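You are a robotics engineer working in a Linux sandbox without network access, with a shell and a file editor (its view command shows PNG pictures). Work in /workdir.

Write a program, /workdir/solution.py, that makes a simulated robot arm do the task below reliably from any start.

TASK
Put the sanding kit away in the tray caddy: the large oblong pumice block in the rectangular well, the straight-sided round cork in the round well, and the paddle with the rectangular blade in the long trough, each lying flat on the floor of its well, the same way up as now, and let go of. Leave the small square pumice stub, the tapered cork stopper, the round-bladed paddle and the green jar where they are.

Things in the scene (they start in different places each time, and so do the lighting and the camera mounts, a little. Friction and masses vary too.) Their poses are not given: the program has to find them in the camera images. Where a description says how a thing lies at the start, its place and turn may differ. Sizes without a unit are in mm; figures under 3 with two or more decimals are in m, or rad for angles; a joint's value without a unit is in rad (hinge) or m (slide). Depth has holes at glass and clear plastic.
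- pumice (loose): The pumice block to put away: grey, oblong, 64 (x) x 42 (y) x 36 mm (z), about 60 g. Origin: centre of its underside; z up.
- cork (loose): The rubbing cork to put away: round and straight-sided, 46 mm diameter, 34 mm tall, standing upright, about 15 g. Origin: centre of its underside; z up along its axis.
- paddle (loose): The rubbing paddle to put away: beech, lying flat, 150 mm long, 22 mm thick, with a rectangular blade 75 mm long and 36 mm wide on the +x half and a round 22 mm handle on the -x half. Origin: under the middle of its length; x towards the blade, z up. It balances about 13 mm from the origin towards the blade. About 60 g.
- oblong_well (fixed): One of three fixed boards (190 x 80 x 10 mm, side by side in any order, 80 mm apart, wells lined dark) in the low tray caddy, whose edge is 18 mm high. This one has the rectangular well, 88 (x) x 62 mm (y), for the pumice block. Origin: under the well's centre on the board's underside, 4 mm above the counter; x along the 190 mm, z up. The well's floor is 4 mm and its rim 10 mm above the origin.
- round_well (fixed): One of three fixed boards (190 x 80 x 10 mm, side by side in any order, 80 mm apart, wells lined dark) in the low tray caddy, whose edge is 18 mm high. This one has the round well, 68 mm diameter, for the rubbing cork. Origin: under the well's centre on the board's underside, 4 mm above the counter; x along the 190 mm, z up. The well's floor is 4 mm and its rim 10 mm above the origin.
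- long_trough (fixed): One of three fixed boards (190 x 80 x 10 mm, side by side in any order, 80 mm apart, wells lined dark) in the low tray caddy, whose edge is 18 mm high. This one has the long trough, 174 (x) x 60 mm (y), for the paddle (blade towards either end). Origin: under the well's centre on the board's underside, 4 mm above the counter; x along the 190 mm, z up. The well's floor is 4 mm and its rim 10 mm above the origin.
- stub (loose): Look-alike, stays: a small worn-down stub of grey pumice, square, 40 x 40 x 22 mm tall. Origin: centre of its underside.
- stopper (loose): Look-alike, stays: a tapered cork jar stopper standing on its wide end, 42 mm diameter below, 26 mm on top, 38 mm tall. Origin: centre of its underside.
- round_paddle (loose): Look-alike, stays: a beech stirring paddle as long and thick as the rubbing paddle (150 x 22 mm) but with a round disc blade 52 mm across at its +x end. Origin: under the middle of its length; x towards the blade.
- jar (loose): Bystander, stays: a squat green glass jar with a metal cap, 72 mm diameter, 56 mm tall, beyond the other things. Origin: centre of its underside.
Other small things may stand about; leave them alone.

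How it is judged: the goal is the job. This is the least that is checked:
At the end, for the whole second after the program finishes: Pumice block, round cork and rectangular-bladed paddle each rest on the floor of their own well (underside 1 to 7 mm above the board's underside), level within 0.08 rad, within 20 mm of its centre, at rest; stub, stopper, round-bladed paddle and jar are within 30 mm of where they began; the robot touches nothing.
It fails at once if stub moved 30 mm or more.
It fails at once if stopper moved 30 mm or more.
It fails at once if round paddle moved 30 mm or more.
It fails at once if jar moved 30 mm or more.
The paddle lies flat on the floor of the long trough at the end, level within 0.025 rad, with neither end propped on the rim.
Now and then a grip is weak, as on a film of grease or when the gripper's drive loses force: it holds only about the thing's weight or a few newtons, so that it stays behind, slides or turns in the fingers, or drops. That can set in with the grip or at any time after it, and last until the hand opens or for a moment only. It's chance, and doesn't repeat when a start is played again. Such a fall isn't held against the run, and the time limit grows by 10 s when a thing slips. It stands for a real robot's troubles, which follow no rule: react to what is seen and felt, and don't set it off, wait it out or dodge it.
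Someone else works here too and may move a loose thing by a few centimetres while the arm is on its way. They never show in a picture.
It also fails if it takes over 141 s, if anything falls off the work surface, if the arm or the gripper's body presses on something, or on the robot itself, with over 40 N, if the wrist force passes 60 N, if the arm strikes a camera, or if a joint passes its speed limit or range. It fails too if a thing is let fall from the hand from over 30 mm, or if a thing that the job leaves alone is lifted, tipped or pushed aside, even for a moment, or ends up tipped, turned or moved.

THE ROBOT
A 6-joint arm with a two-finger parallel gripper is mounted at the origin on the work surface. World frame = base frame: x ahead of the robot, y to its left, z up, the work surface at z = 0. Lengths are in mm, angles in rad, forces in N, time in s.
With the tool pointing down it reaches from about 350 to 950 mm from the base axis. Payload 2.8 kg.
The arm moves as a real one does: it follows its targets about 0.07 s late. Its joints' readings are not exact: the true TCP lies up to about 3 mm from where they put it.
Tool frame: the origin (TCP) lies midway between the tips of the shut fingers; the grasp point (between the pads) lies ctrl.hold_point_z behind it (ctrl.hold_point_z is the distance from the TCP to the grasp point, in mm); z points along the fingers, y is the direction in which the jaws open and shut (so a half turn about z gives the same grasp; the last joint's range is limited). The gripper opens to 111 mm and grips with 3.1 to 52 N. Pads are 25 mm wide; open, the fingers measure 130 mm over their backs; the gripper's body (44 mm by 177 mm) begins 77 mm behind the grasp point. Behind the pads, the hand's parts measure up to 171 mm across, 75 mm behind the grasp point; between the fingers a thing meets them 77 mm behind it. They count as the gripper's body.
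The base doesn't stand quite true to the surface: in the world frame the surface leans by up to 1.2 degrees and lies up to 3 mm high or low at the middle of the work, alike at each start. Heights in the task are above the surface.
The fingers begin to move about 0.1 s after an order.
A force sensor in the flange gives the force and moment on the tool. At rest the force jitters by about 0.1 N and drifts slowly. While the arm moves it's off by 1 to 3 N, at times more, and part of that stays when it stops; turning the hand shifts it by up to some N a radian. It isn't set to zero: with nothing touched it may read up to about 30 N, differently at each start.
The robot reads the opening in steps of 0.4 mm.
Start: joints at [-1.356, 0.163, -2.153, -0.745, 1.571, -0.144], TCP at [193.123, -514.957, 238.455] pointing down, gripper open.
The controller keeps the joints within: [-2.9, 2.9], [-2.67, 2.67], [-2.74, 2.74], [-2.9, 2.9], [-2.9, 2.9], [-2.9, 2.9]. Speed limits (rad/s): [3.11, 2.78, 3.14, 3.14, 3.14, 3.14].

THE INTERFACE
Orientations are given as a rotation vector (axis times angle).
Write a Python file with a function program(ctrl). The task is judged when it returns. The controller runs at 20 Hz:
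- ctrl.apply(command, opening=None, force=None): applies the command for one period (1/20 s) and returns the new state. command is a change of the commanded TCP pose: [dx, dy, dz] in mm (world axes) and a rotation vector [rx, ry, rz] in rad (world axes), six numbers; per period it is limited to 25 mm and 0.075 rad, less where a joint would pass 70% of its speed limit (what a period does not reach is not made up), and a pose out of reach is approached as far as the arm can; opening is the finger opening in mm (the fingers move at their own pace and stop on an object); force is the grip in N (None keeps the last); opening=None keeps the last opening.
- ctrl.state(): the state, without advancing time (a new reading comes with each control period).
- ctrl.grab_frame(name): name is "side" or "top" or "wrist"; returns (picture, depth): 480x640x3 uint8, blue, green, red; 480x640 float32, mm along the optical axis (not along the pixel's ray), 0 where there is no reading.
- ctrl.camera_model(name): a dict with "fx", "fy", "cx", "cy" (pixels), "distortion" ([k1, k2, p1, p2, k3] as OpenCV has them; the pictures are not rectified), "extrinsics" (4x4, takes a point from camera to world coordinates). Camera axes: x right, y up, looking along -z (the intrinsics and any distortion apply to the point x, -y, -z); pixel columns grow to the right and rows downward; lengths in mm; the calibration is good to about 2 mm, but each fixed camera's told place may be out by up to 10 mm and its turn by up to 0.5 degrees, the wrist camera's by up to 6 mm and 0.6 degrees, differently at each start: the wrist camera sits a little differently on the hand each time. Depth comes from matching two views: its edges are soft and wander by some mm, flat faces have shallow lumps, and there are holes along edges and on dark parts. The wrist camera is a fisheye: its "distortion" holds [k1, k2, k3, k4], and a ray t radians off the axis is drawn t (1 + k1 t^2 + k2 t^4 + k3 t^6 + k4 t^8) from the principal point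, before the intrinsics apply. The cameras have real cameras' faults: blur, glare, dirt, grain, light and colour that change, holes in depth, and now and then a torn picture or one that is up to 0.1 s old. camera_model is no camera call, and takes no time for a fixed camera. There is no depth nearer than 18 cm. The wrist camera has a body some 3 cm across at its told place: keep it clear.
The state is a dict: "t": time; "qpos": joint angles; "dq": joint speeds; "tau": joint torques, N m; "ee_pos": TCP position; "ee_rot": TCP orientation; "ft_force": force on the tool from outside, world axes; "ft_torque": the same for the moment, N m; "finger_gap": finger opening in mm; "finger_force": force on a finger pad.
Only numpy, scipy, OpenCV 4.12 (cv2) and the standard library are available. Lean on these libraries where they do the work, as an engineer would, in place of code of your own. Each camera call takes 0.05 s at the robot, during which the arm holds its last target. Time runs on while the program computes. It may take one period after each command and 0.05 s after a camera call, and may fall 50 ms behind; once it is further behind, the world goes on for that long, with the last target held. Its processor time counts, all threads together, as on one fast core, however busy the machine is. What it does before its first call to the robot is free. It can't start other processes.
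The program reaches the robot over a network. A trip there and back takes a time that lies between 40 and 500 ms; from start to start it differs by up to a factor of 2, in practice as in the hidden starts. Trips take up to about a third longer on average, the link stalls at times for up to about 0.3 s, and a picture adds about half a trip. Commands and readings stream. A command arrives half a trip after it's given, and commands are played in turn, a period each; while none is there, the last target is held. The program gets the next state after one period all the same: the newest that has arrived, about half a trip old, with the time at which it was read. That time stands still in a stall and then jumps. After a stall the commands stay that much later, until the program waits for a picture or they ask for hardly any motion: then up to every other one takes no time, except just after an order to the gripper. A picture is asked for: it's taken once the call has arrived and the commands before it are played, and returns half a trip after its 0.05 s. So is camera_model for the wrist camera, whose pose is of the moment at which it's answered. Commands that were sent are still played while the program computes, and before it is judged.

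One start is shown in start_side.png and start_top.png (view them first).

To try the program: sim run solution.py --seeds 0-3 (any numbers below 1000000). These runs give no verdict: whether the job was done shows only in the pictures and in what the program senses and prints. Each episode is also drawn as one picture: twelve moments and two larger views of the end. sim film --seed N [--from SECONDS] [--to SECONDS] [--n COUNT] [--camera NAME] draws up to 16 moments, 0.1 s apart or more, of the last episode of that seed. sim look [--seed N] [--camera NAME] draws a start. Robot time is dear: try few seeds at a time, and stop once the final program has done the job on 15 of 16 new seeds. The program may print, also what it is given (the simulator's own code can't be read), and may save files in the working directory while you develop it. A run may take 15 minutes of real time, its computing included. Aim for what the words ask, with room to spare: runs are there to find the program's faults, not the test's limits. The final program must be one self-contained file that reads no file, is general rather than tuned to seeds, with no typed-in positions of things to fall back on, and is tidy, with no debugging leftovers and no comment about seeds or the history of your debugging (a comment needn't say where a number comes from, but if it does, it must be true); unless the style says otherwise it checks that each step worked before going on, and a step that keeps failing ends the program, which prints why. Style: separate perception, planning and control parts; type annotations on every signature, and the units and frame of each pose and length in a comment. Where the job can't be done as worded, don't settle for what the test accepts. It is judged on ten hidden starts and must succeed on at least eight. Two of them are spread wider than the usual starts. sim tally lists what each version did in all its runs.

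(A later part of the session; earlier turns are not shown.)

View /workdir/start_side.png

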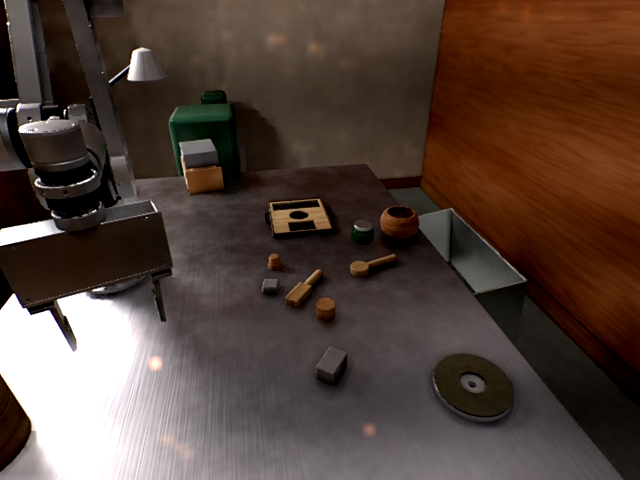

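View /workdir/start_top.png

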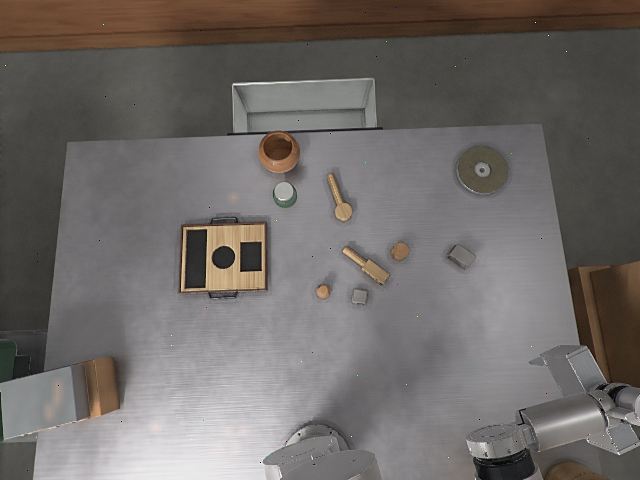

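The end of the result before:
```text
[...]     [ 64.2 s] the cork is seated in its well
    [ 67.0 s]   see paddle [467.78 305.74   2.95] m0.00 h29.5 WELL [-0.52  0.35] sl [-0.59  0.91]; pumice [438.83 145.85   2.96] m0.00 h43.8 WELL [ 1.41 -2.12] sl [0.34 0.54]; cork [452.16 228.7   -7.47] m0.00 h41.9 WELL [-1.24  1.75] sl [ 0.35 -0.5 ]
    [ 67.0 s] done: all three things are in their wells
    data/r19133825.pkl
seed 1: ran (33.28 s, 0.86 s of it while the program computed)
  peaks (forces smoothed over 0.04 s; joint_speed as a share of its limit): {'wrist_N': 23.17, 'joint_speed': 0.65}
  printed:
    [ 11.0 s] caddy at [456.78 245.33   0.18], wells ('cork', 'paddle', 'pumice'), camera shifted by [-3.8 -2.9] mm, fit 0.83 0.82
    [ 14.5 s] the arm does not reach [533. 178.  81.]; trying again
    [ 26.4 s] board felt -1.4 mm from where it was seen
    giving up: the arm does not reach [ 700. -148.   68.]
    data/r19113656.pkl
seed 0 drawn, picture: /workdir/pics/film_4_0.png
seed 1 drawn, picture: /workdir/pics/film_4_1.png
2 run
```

```bash
cd /workdir; cat > lg.py <<'E'
import pickle,sys,numpy as np
np.set_printoptions(precision=2,suppress=True,linewidth=200)
log,fr,_=pickle.load(open(sys.argv[1],'rb'));a,b=map(float,sys.argv[2:4]);k=int(sys.argv[4]) if len(sys.argv)>4 else 1
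p=np.array([193.123,-514.957,238.455])
for i,(c,o,s) in enumerate(log):
    p=p+c[:3]
    if a<s['t']<b and i%k==0: print(f"{s['t']:.2f}",p,s['ee_pos'],s['ee_pos']-p,s['ft_force'],f"dq {np.abs(s['dq']).max():.3f} gap {s['finger_gap']:.1f} f {s['finger_force']:.1f}",o or '')
E
python3 lg.py data/r19113656.pkl 12.5 15.5; echo; python3 lg.py data/r19113656.pkl 15.5 27 3;echo;  python3 lg.py data/r19113656.pkl 29 34
```

View /workdir/pics/film_4_0.png

```text
12.51 [523.03 189.85  95.67] [504.54 204.54 110.77] [-18.49  14.69  15.1 ] [ 1.14 -4.73 -3.62] dq 1.037 gap 111.0 f 0.0 
12.57 [525.09 187.37  92.75] [507.98 200.7  105.98] [-17.11  13.33  13.23] [ 2.14 -4.97 -4.51] dq 0.993 gap 111.0 f 0.0 
12.62 [526.93 185.13  90.13] [510.75 197.52 102.06] [-16.18  12.39  11.93] [ 2.62 -5.31 -4.51] dq 0.942 gap 111.0 f 0.0 
12.67 [528.55 183.14  87.81] [513.35 194.47  98.33] [-15.2   11.33  10.51] [ 2.56 -5.65 -4.11] dq 0.889 gap 111.0 f 0.0 
12.70 [529.93 181.42  85.83] [514.99 192.52  95.97] [-14.94  11.1   10.14] [ 1.97 -5.72 -3.75] dq 0.846 gap 111.0 f 0.0 
12.75 [531.07 180.    84.18] [516.94 189.9   92.62] [-14.13   9.91   8.43] [ 2.06 -6.75 -4.8 ] dq 0.458 gap 111.0 f 0.0 
12.82 [531.96 178.87  82.9 ] [518.93 187.17  89.07] [-13.03   8.3    6.18] [ 2.26 -5.58 -4.74] dq 0.669 gap 111.0 f 0.0 
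12.87 [532.6  178.06  81.97] [520.65 185.63  87.71] [-11.95   7.57   5.75] [ 2.82 -5.94 -5.18] dq 0.618 gap 111.0 f 0.0 
12.92 [532.99 177.57  81.41] [522.64 183.65  85.81] [-10.34   6.08   4.4 ] [ 2.95 -5.95 -4.08] dq 0.579 gap 111.0 f 0.0 
12.95 [533.11 177.41  81.22] [523.72 182.35  84.35] [-9.39  4.94  3.12] [ 2.89 -5.94 -4.03] dq 0.527 gap 111.0 f 0.0 
13.23 [533.11 177.41  81.22] [529.74 176.79  78.38] [-3.37 -0.62 -2.84] [ 3.08 -6.53 -5.11] dq 0.049 gap 111.0 f 0.0 
13.28 [533.11 177.41  81.22] [530.61 176.92  78.99] [-2.51 -0.49 -2.23] [ 3.12 -6.08 -5.11] dq 0.019 gap 111.0 f 0.0 
13.35 [533.47 177.55  81.46] [531.3  177.05  79.5 ] [-2.17 -0.5  -1.96] [ 3.1  -6.43 -5.12] dq 0.012 gap 111.0 f 0.0 
13.38 [534.33 177.87  82.03] [531.55 177.09  79.67] [-2.78 -0.78 -2.36] [ 2.78 -6.25 -5.19] dq 0.009 gap 111.0 f 0.0 
13.43 [535.19 178.19  82.6 ] [531.84 177.15  79.89] [-3.35 -1.05 -2.71] [ 2.75 -6.43 -5.12] dq 0.008 gap 111.0 f 0.0 
13.50 [535.54 178.33  82.84] [532.14 177.2   80.1 ] [-3.4  -1.13 -2.73] [ 2.55 -6.6  -5.1 ] dq 0.008 gap 111.0 f 0.0 
13.77 [535.54 178.33  82.84] [535.52 177.81  82.43] [-0.02 -0.52 -0.41] [ 2.9  -6.44 -5.6 ] dq 0.004 gap 111.0 f 0.0 
13.82 [535.18 178.33  82.57] [535.54 177.81  82.44] [ 0.36 -0.52 -0.13] [ 2.73 -6.4  -5.8 ] dq 0.002 gap 111.0 f 0.0 
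13.88 [534.3  178.34  81.93] [535.54 177.81  82.44] [ 1.24 -0.53  0.51] [ 2.73 -6.64 -5.67] dq 0.001 gap 111.0 f 0.0 
13.91 [533.42 178.35  81.28] [535.54 177.81  82.44] [ 2.12 -0.55  1.16] [ 2.9  -6.71 -5.63] dq 0.002 gap 111.0 f 0.0 
13.96 [533.06 178.36  81.01] [535.54 177.81  82.44] [ 2.48 -0.55  1.42] [ 2.52 -6.56 -5.78] dq 0.001 gap 111.0 f 0.0 
14.26 [533.06 178.36  81.01] [535.53 177.81  82.44] [ 2.48 -0.55  1.43] [ 2.68 -6.88 -5.72] dq 0.002 gap 111.0 f 0.0 
14.32 [532.69 178.36  80.75] [535.53 177.82  82.44] [ 2.85 -0.55  1.7 ] [ 2.46 -6.75 -5.82] dq 0.001 gap 111.0 f 0.0 
14.34 [531.8  178.37  80.09] [535.53 177.81  82.44] [ 3.73 -0.56  2.34] [ 2.59 -6.28 -5.62] dq 0.003 gap 111.0 f 0.0 
14.38 [530.92 178.38  79.44] [535.54 177.81  82.44] [ 4.62 -0.57  3.  ] [ 2.57 -6.69 -5.73] dq 0.002 gap 111.0 f 0.0 
14.46 [530.55 178.38  79.18] [535.53 177.81  82.43] [ 4.98 -0.58  3.25] [ 2.68 -6.5  -6.01] dq 0.002 gap 111.0 f 0.0 
14.52 [530.55 178.38  79.18] [535.54 177.81  82.44] [ 4.98 -0.57  3.27] [ 2.62 -6.47 -5.66] dq 0.001 gap 111.0 f 0.0 111.0
14.57 [530.55 178.38  79.18] [535.54 177.81  82.44] [ 4.99 -0.58  3.27] [ 2.3  -6.75 -5.54] dq 0.002 gap 111.0 f 0.0 
14.62 [530.55 178.38  79.18] [535.46 177.8   82.36] [ 4.91 -0.59  3.19] [ 2.9  -6.35 -5.34] dq 0.036 gap 111.0 f 0.0 
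14.67 [530.55 178.38  79.18] [534.38 177.6   81.51] [ 3.83 -0.78  2.34] [ 3.14 -6.76 -5.19] dq 0.039 gap 111.0 f 0.0 
14.71 [530.55 178.38  79.18] [533.38 177.42  80.8 ] [ 2.83 -0.96  1.63] [ 3.12 -6.63 -5.29] dq 0.026 gap 111.0 f 0.0 
14.97 [530.55 178.38  79.18] [531.19 178.46  79.6 ] [0.64 0.08 0.43] [ 3.06 -6.7  -5.1 ] dq 0.004 gap 111.0 f 0.0 
15.40 [530.55 178.38  79.18] [530.63 178.39  79.23] [0.08 0.   0.06] [ 3.48 -6.74 -5.24] dq 0.001 gap 111.0 f 0.0 
15.45 [530.55 178.38  78.83] [530.61 178.39  79.22] [0.06 0.   0.39] [ 3.32 -7.21 -5.16] dq 0.002 gap 111.0 f 0.0 
15.47 [530.55 178.38  77.81] [530.6  178.38  79.21] [ 0.05 -0.    1.4 ] [ 3.39 -6.98 -5.1 ] dq 0.002 gap 111.0 f 0.0 

15.53 [530.55 178.38  73.87] [530.59 178.38  79.2 ] [ 0.04 -0.01  5.34] [ 3.22 -6.84 -5.37] dq 0.002 gap 111.0 f 0.0 
15.74 [530.55 178.38  64.  ] [530.45 178.36  78.95] [-0.1  -0.03 14.95] [ 3.1  -6.43 -4.94] dq 0.027 gap 99.6 f 0.0 
15.86 [530.55 178.38  51.38] [530.49 178.36  75.29] [-0.06 -0.02 23.91] [ 2.54 -6.61 -4.4 ] dq 0.201 gap 85.5 f 0.0 
16.05 [530.55 178.38  38.76] [530.19 178.31  59.98] [-0.36 -0.08 21.21] [ 3.03 -6.64 -5.08] dq 0.273 gap 61.9 f 0.0 
16.14 [530.55 178.38  28.89] [529.55 178.19  51.21] [-1.   -0.2  22.31] [ 2.6  -6.8  -5.19] dq 0.275 gap 50.5 f 0.0 
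16.34 [530.55 178.38  23.93] [527.45 177.8   33.53] [-3.11 -0.59  9.6 ] [ 3.   -6.91 -5.04] dq 0.200 gap 26.2 f 0.0 
16.71 [530.55 178.38  23.59] [529.13 178.12  22.3 ] [-1.43 -0.27 -1.29] [ 2.86 -6.57 -4.98] dq 0.009 gap 0.4 f 0.0 
17.06 [532.11 178.18  24.75] [530.04 178.29  22.75] [-2.07  0.1  -2.  ] [ 2.56 -6.99 -4.68] dq 0.002 gap 0.4 f 0.0 
17.43 [533.66 177.97  25.91] [532.54 178.74  24.23] [-1.12  0.76 -1.68] [ 2.7  -6.64 -5.08] dq 0.004 gap 0.4 f 0.0 
17.52 [533.66 177.97  25.4 ] [532.6  178.75  24.27] [-1.06  0.77 -1.13] [ 2.9  -6.83 -5.33] dq 0.001 gap 0.4 f 0.0 
17.90 [533.66 177.97  24.89] [533.48 178.92  25.7 ] [-0.17  0.94  0.81] [ 2.87 -6.47 -5.77] dq 0.001 gap 0.4 f 0.0 
18.29 [533.66 177.97  24.38] [533.8  178.97  26.02] [0.14 1.   1.64] [ 2.88 -6.71 -5.62] dq 0.012 gap 0.4 f 0.0 
18.61 [533.66 177.97  23.87] [534.46 178.02  26.31] [0.8  0.05 2.44] [ 2.62 -6.42 -5.68] dq 0.022 gap 0.4 f 0.0 
18.95 [533.66 177.97  23.36] [534.12 178.01  24.21] [0.46 0.04 0.85] [ 3.37 -6.81 -5.38] dq 0.006 gap 0.4 f 0.0 
19.31 [533.66 177.97  22.85] [533.95 177.98  23.47] [0.29 0.01 0.62] [ 3.51 -7.08 -4.89] dq 0.002 gap 0.4 f 0.0 
19.69 [533.66 177.97  22.34] [533.77 177.95  22.75] [ 0.11 -0.02  0.41] [ 2.87 -6.99 -4.5 ] dq 0.007 gap 0.4 f 0.0 
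20.02 [533.66 177.97  21.83] [533.62 177.93  22.17] [-0.04 -0.05  0.33] [ 2.94 -6.66 -4.86] dq 0.022 gap 0.4 f 0.0 
20.36 [533.66 177.97  21.32] [533.31 177.87  21.43] [-0.35 -0.1   0.11] [ 2.54 -6.52 -5.33] dq 0.002 gap 0.4 f 0.0 
20.74 [533.66 177.97  20.81] [533.39 177.88  21.06] [-0.27 -0.09  0.25] [ 3.   -6.89 -4.75] dq 0.002 gap 0.4 f 0.0 
21.12 [533.66 177.97  20.3 ] [533.3  177.86  20.5 ] [-0.36 -0.11  0.2 ] [ 3.14 -6.99 -5.03] dq 0.009 gap 0.4 f 0.0 
21.48 [533.66 177.97  19.79] [533.93 177.98  20.26] [0.27 0.01 0.47] [ 2.96 -6.34 -4.71] dq 0.019 gap 0.4 f 0.0 
21.84 [533.66 177.97  19.28] [533.64 177.93  19.57] [-0.02 -0.04  0.28] [ 2.67 -6.43 -5.06] dq 0.005 gap 0.4 f 0.0 
22.14 [533.66 177.97  18.77] [533.79 177.95  19.36] [ 0.13 -0.03  0.59] [ 3.08 -6.44 -5.3 ] dq 0.008 gap 0.4 f 0.0 
22.49 [533.66 177.97  18.26] [533.62 177.92  18.68] [-0.04 -0.05  0.41] [ 3.09 -6.69 -4.47] dq 0.009 gap 0.4 f 0.0 
22.81 [533.66 177.97  17.75] [533.42 177.89  18.02] [-0.24 -0.08  0.27] [ 3.39 -6.48 -4.86] dq 0.003 gap 0.4 f 0.0 
23.11 [533.66 177.97  17.24] [533.33 177.87  17.5 ] [-0.33 -0.1   0.26] [ 3.15 -6.31 -4.64] dq 0.006 gap 0.4 f 0.0 
23.46 [533.66 177.97  16.73] [534.09 178.01  17.43] [0.44 0.04 0.7 ] [ 2.9  -6.54 -4.95] dq 0.007 gap 0.4 f 0.0 
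23.82 [533.66 177.97  16.22] [533.84 177.96  16.72] [ 0.18 -0.01  0.5 ] [ 3.06 -6.89 -4.52] dq 0.026 gap 0.4 f 0.0 
24.18 [533.66 177.97  15.71] [533.69 177.94  16.09] [ 0.03 -0.03  0.38] [ 2.83 -6.67 -4.78] dq 0.004 gap 0.4 f 0.0 
24.54 [533.66 177.97  15.2 ] [533.58 177.93  15.53] [-0.08 -0.05  0.33] [ 3.23 -6.86 -5.13] dq 0.004 gap 0.4 f 0.0 
24.86 [533.66 177.97  14.69] [533.47 177.9   15.01] [-0.19 -0.07  0.32] [ 3.12 -7.02 -4.58] dq 0.015 gap 0.4 f 0.0 
25.22 [533.66 177.97  14.18] [533.17 177.84  14.36] [-0.49 -0.13  0.18] [ 3.14 -6.37 -4.92] dq 0.012 gap 0.4 f 0.0 
25.62 [533.66 177.97  13.67] [533.95 177.98  14.2 ] [0.29 0.   0.53] [ 3.05 -6.44 -5.21] dq 0.001 gap 0.4 f 0.0 
25.96 [533.66 177.97  13.16] [533.87 177.97  13.74] [ 0.21 -0.01  0.58] [ 3.06 -6.61 -5.18] dq 0.012 gap 0.4 f 0.0 
26.28 [533.66 177.97  19.71] [533.93 177.99  13.63] [ 0.27  0.01 -6.07] [-11.95  -9.86  12.31] dq 0.002 gap 0.4 f 8.9 
26.52 [533.66 177.97  23.81] [534.3  178.04  14.64] [ 0.64  0.07 -9.17] [ 3.25 -6.56 -5.46] dq 0.113 gap 0.4 f 0.0 
26.68 [533.66 177.97  32.93] [536.24 178.41  23.  ] [ 2.58  0.43 -9.93] [ 2.75 -6.97 -4.95] dq 0.120 gap 0.4 f 0.0 
26.80 [533.66 177.97  49.6 ] [536.96 178.53  25.89] [  3.3    0.56 -23.7 ] [ 3.09 -7.08 -4.97] dq 0.080 gap 0.4 f 0.0 
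26.98 [533.66 177.97  67.44] [533.3  177.87  32.49] [ -0.36  -0.11 -34.96] [ 2.37 -6.41 -5.88] dq 0.287 gap 0.4 f 0.0 

29.02 [680.91 -67.27  83.31] [648.82  10.63  82.44] [-32.09  77.9   -0.87] [  2.92 -10.84  -5.61] dq 0.968 gap 111.0 f 0.0 
29.09 [683.75 -76.64  83.34] [655.95  -5.32  82.47] [-27.8   71.32  -0.87] [  2.17 -11.5   -6.15] dq 0.949 gap 111.0 f 0.0 
29.12 [686.32 -85.61  83.37] [658.94 -12.39  82.48] [-27.38  73.22  -0.9 ] [  2.06 -10.57  -5.48] dq 0.937 gap 111.0 f 0.0 
29.16 [688.64 -94.14  83.41] [661.82 -19.45  82.5 ] [-26.82  74.69  -0.91] [  1.68 -10.77  -5.77] dq 0.922 gap 111.0 f 0.0 
29.24 [ 690.71 -102.18   83.43] [668.5  -36.85  82.52] [-22.2   65.32  -0.92] [  0.86 -10.52  -5.91] dq 0.884 gap 111.0 f 0.0 
29.28 [ 692.54 -109.67   83.46] [671.56 -45.4   82.53] [-20.98  64.27  -0.93] [  0.95 -11.47  -5.67] dq 0.860 gap 111.0 f 0.0 
29.33 [ 694.15 -116.59   83.49] [674.98 -55.43  82.54] [-19.17  61.17  -0.95] [  0.62 -12.38  -5.38] dq 0.829 gap 111.0 f 0.0 
29.38 [ 695.55 -122.89   83.51] [678.12 -65.17  82.54] [-17.43  57.73  -0.97] [  0.68 -11.16  -5.25] dq 0.795 gap 111.0 f 0.0 
29.43 [ 696.75 -128.54   83.53] [680.54 -73.03  82.55] [-16.21  55.51  -0.98] [  0.55 -11.24  -4.82] dq 0.763 gap 111.0 f 0.0 
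29.48 [ 697.76 -133.5    83.55] [683.19 -82.13  82.55] [-14.57  51.37  -0.99] [  0.12 -11.65  -5.59] dq 0.723 gap 111.0 f 0.0 
29.54 [ 698.6  -137.75   83.56] [686.32 -93.6   82.56] [-12.27  44.15  -1.  ] [  0.72 -11.91  -5.86] dq 0.666 gap 111.0 f 0.0 
29.57 [ 699.27 -141.25   83.57] [687.72 -99.    82.56] [-11.55  42.25  -1.01] [  1.06 -12.03  -5.63] dq 0.635 gap 111.0 f 0.0 
29.58 [ 699.78 -144.     83.58] [ 688.06 -100.32   82.56] [-11.72  43.68  -1.02] [  1.23 -12.52  -5.82] dq 0.627 gap 111.0 f 0.0 
29.63 [ 700.14 -145.98   83.59] [ 689.92 -107.9    82.55] [-10.22  38.07  -1.04] [  1.39 -12.35  -5.33] dq 0.579 gap 111.0 f 0.0 
29.73 [ 700.35 -147.16   83.59] [ 692.97 -121.31   82.54] [-7.38 25.85 -1.05] [  0.03 -11.28  -5.45] dq 0.476 gap 111.0 f 0.0 
29.78 [ 700.42 -147.56   83.59] [ 694.19 -127.07   82.53] [-6.23 20.49 -1.06] [ -0.7  -11.81  -5.34] dq 0.422 gap 111.0 f 0.0 
29.80 [ 700.42 -147.56   82.58] [ 694.55 -128.83   82.53] [-5.87 18.73 -0.05] [ -0.46 -12.36  -5.75] dq 0.403 gap 111.0 f 0.0 
29.85 [ 700.42 -147.56   79.81] [ 695.53 -133.67   82.52] [-4.9  13.89  2.71] [  0.28 -12.21  -5.24] dq 0.349 gap 111.0 f 0.0 
29.93 [ 700.42 -147.56   76.03] [ 696.82 -140.1    82.53] [-3.6   7.46  6.5 ] [ -0.48 -12.33  -5.54] dq 0.251 gap 111.0 f 0.0 
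29.97 [ 700.42 -147.56   72.24] [ 697.41 -142.11   82.65] [-3.02  5.46 10.41] [ -0.18 -11.73  -4.91] dq 0.210 gap 111.0 f 0.0 
30.02 [ 700.42 -147.56   69.47] [ 698.27 -144.57   82.89] [-2.15  2.99 13.42] [ -0.48 -12.24  -5.67] dq 0.148 gap 111.0 f 0.0 
30.07 [ 700.42 -147.56   68.46] [ 698.95 -146.28   83.08] [-1.47  1.29 14.62] [ -0.62 -12.09  -5.03] dq 0.086 gap 111.0 f 0.0 
30.42 [ 700.42 -147.56   68.46] [ 698.49 -146.86   65.96] [-1.93  0.71 -2.49] [ -0.03 -12.17  -5.95] dq 0.100 gap 111.0 f 0.0 
30.47 [ 700.42 -147.56   68.46] [ 698.19 -146.75   64.09] [-2.24  0.81 -4.37] [ -0.15 -12.22  -5.74] dq 0.030 gap 111.0 f 0.0 
30.52 [ 700.42 -147.56   68.46] [ 698.5  -146.83   64.25] [-1.92  0.73 -4.21] [ -0.27 -12.38  -4.67] dq 0.032 gap 111.0 f 0.0 
30.54 [ 700.42 -147.56   68.46] [ 698.57 -146.86   64.3 ] [-1.85  0.7  -4.16] [ -0.48 -12.38  -5.08] dq 0.021 gap 111.0 f 0.0 
30.58 [ 700.42 -147.56   68.46] [ 698.72 -146.91   64.47] [-1.7   0.65 -3.99] [ -0.38 -12.18  -4.57] dq 0.010 gap 111.0 f 0.0 
30.68 [ 700.58 -147.68   68.91] [ 698.86 -146.94   64.6 ] [-1.72  0.74 -4.31] [ -0.36 -11.89  -5.18] dq 0.006 gap 111.0 f 0.0 
30.73 [ 700.96 -147.95   70.  ] [ 698.91 -146.95   64.65] [-2.04  1.   -5.35] [ -0.64 -12.1   -5.15] dq 0.004 gap 111.0 f 0.0 
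30.78 [ 701.34 -148.23   71.1 ] [ 698.97 -146.96   64.71] [-2.36  1.26 -6.39] [ -0.59 -11.92  -4.93] dq 0.004 gap 111.0 f 0.0 
30.83 [ 701.49 -148.34   71.55] [ 699.   -146.97   64.74] [-2.49  1.37 -6.81] [ -0.35 -12.36  -5.06] dq 0.003 gap 111.0 f 0.0 
31.06 [ 701.49 -148.34   71.55] [ 701.57 -147.94   70.63] [ 0.08  0.4  -0.92] [ -0.92 -12.25  -5.48] dq 0.039 gap 111.0 f 0.0 
31.11 [ 701.49 -148.34   71.55] [ 701.92 -148.4    71.79] [ 0.43 -0.06  0.24] [ -0.62 -12.06  -5.77] dq 0.020 gap 111.0 f 0.0 
31.18 [ 701.49 -148.34   71.55] [ 702.03 -148.66   72.3 ] [ 0.54 -0.31  0.75] [ -0.81 -11.95  -5.51] dq 0.003 gap 111.0 f 0.0 
31.22 [ 701.16 -148.2    70.85] [ 702.02 -148.69   72.29] [ 0.86 -0.48  1.44] [ -0.85 -11.98  -5.38] dq 0.001 gap 111.0 f 0.0 
31.27 [ 700.37 -147.86   69.18] [ 702.02 -148.68   72.29] [ 1.65 -0.82  3.11] [ -0.9  -12.17  -5.62] dq 0.002 gap 111.0 f 0.0 
31.32 [ 699.58 -147.52   67.5 ] [ 702.03 -148.69   72.3 ] [ 2.45 -1.17  4.79] [ -1.03 -12.05  -5.68] dq 0.001 gap 111.0 f 0.0 
31.38 [ 699.25 -147.38   66.81] [ 702.03 -148.67   72.29] [ 2.77 -1.29  5.48] [ -0.88 -12.37  -5.78] dq 0.003 gap 111.0 f 0.0 
31.61 [ 699.25 -147.38   66.81] [ 702.03 -148.68   72.29] [ 2.78 -1.3   5.48] [ -1.09 -12.47  -5.28] dq 0.002 gap 111.0 f 0.0 
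31.67 [ 698.92 -147.24   66.12] [ 702.02 -148.68   72.3 ] [ 3.1  -1.45  6.18] [ -1.16 -12.29  -5.67] dq 0.002 gap 111.0 f 0.0 
31.72 [ 698.13 -146.89   64.44] [ 702.03 -148.68   72.3 ] [ 3.9  -1.79  7.86] [ -1.08 -12.39  -5.46] dq 0.003 gap 111.0 f 0.0 
31.76 [ 697.34 -146.54   62.77] [ 701.95 -148.65   72.03] [ 4.61 -2.12  9.26] [ -0.59 -11.94  -5.37] dq 0.017 gap 111.0 f 0.0 
31.81 [ 697.02 -146.39   62.08] [ 701.76 -148.58   71.38] [ 4.74 -2.19  9.3 ] [ -1.03 -12.19  -5.59] dq 0.021 gap 111.0 f 0.0
```

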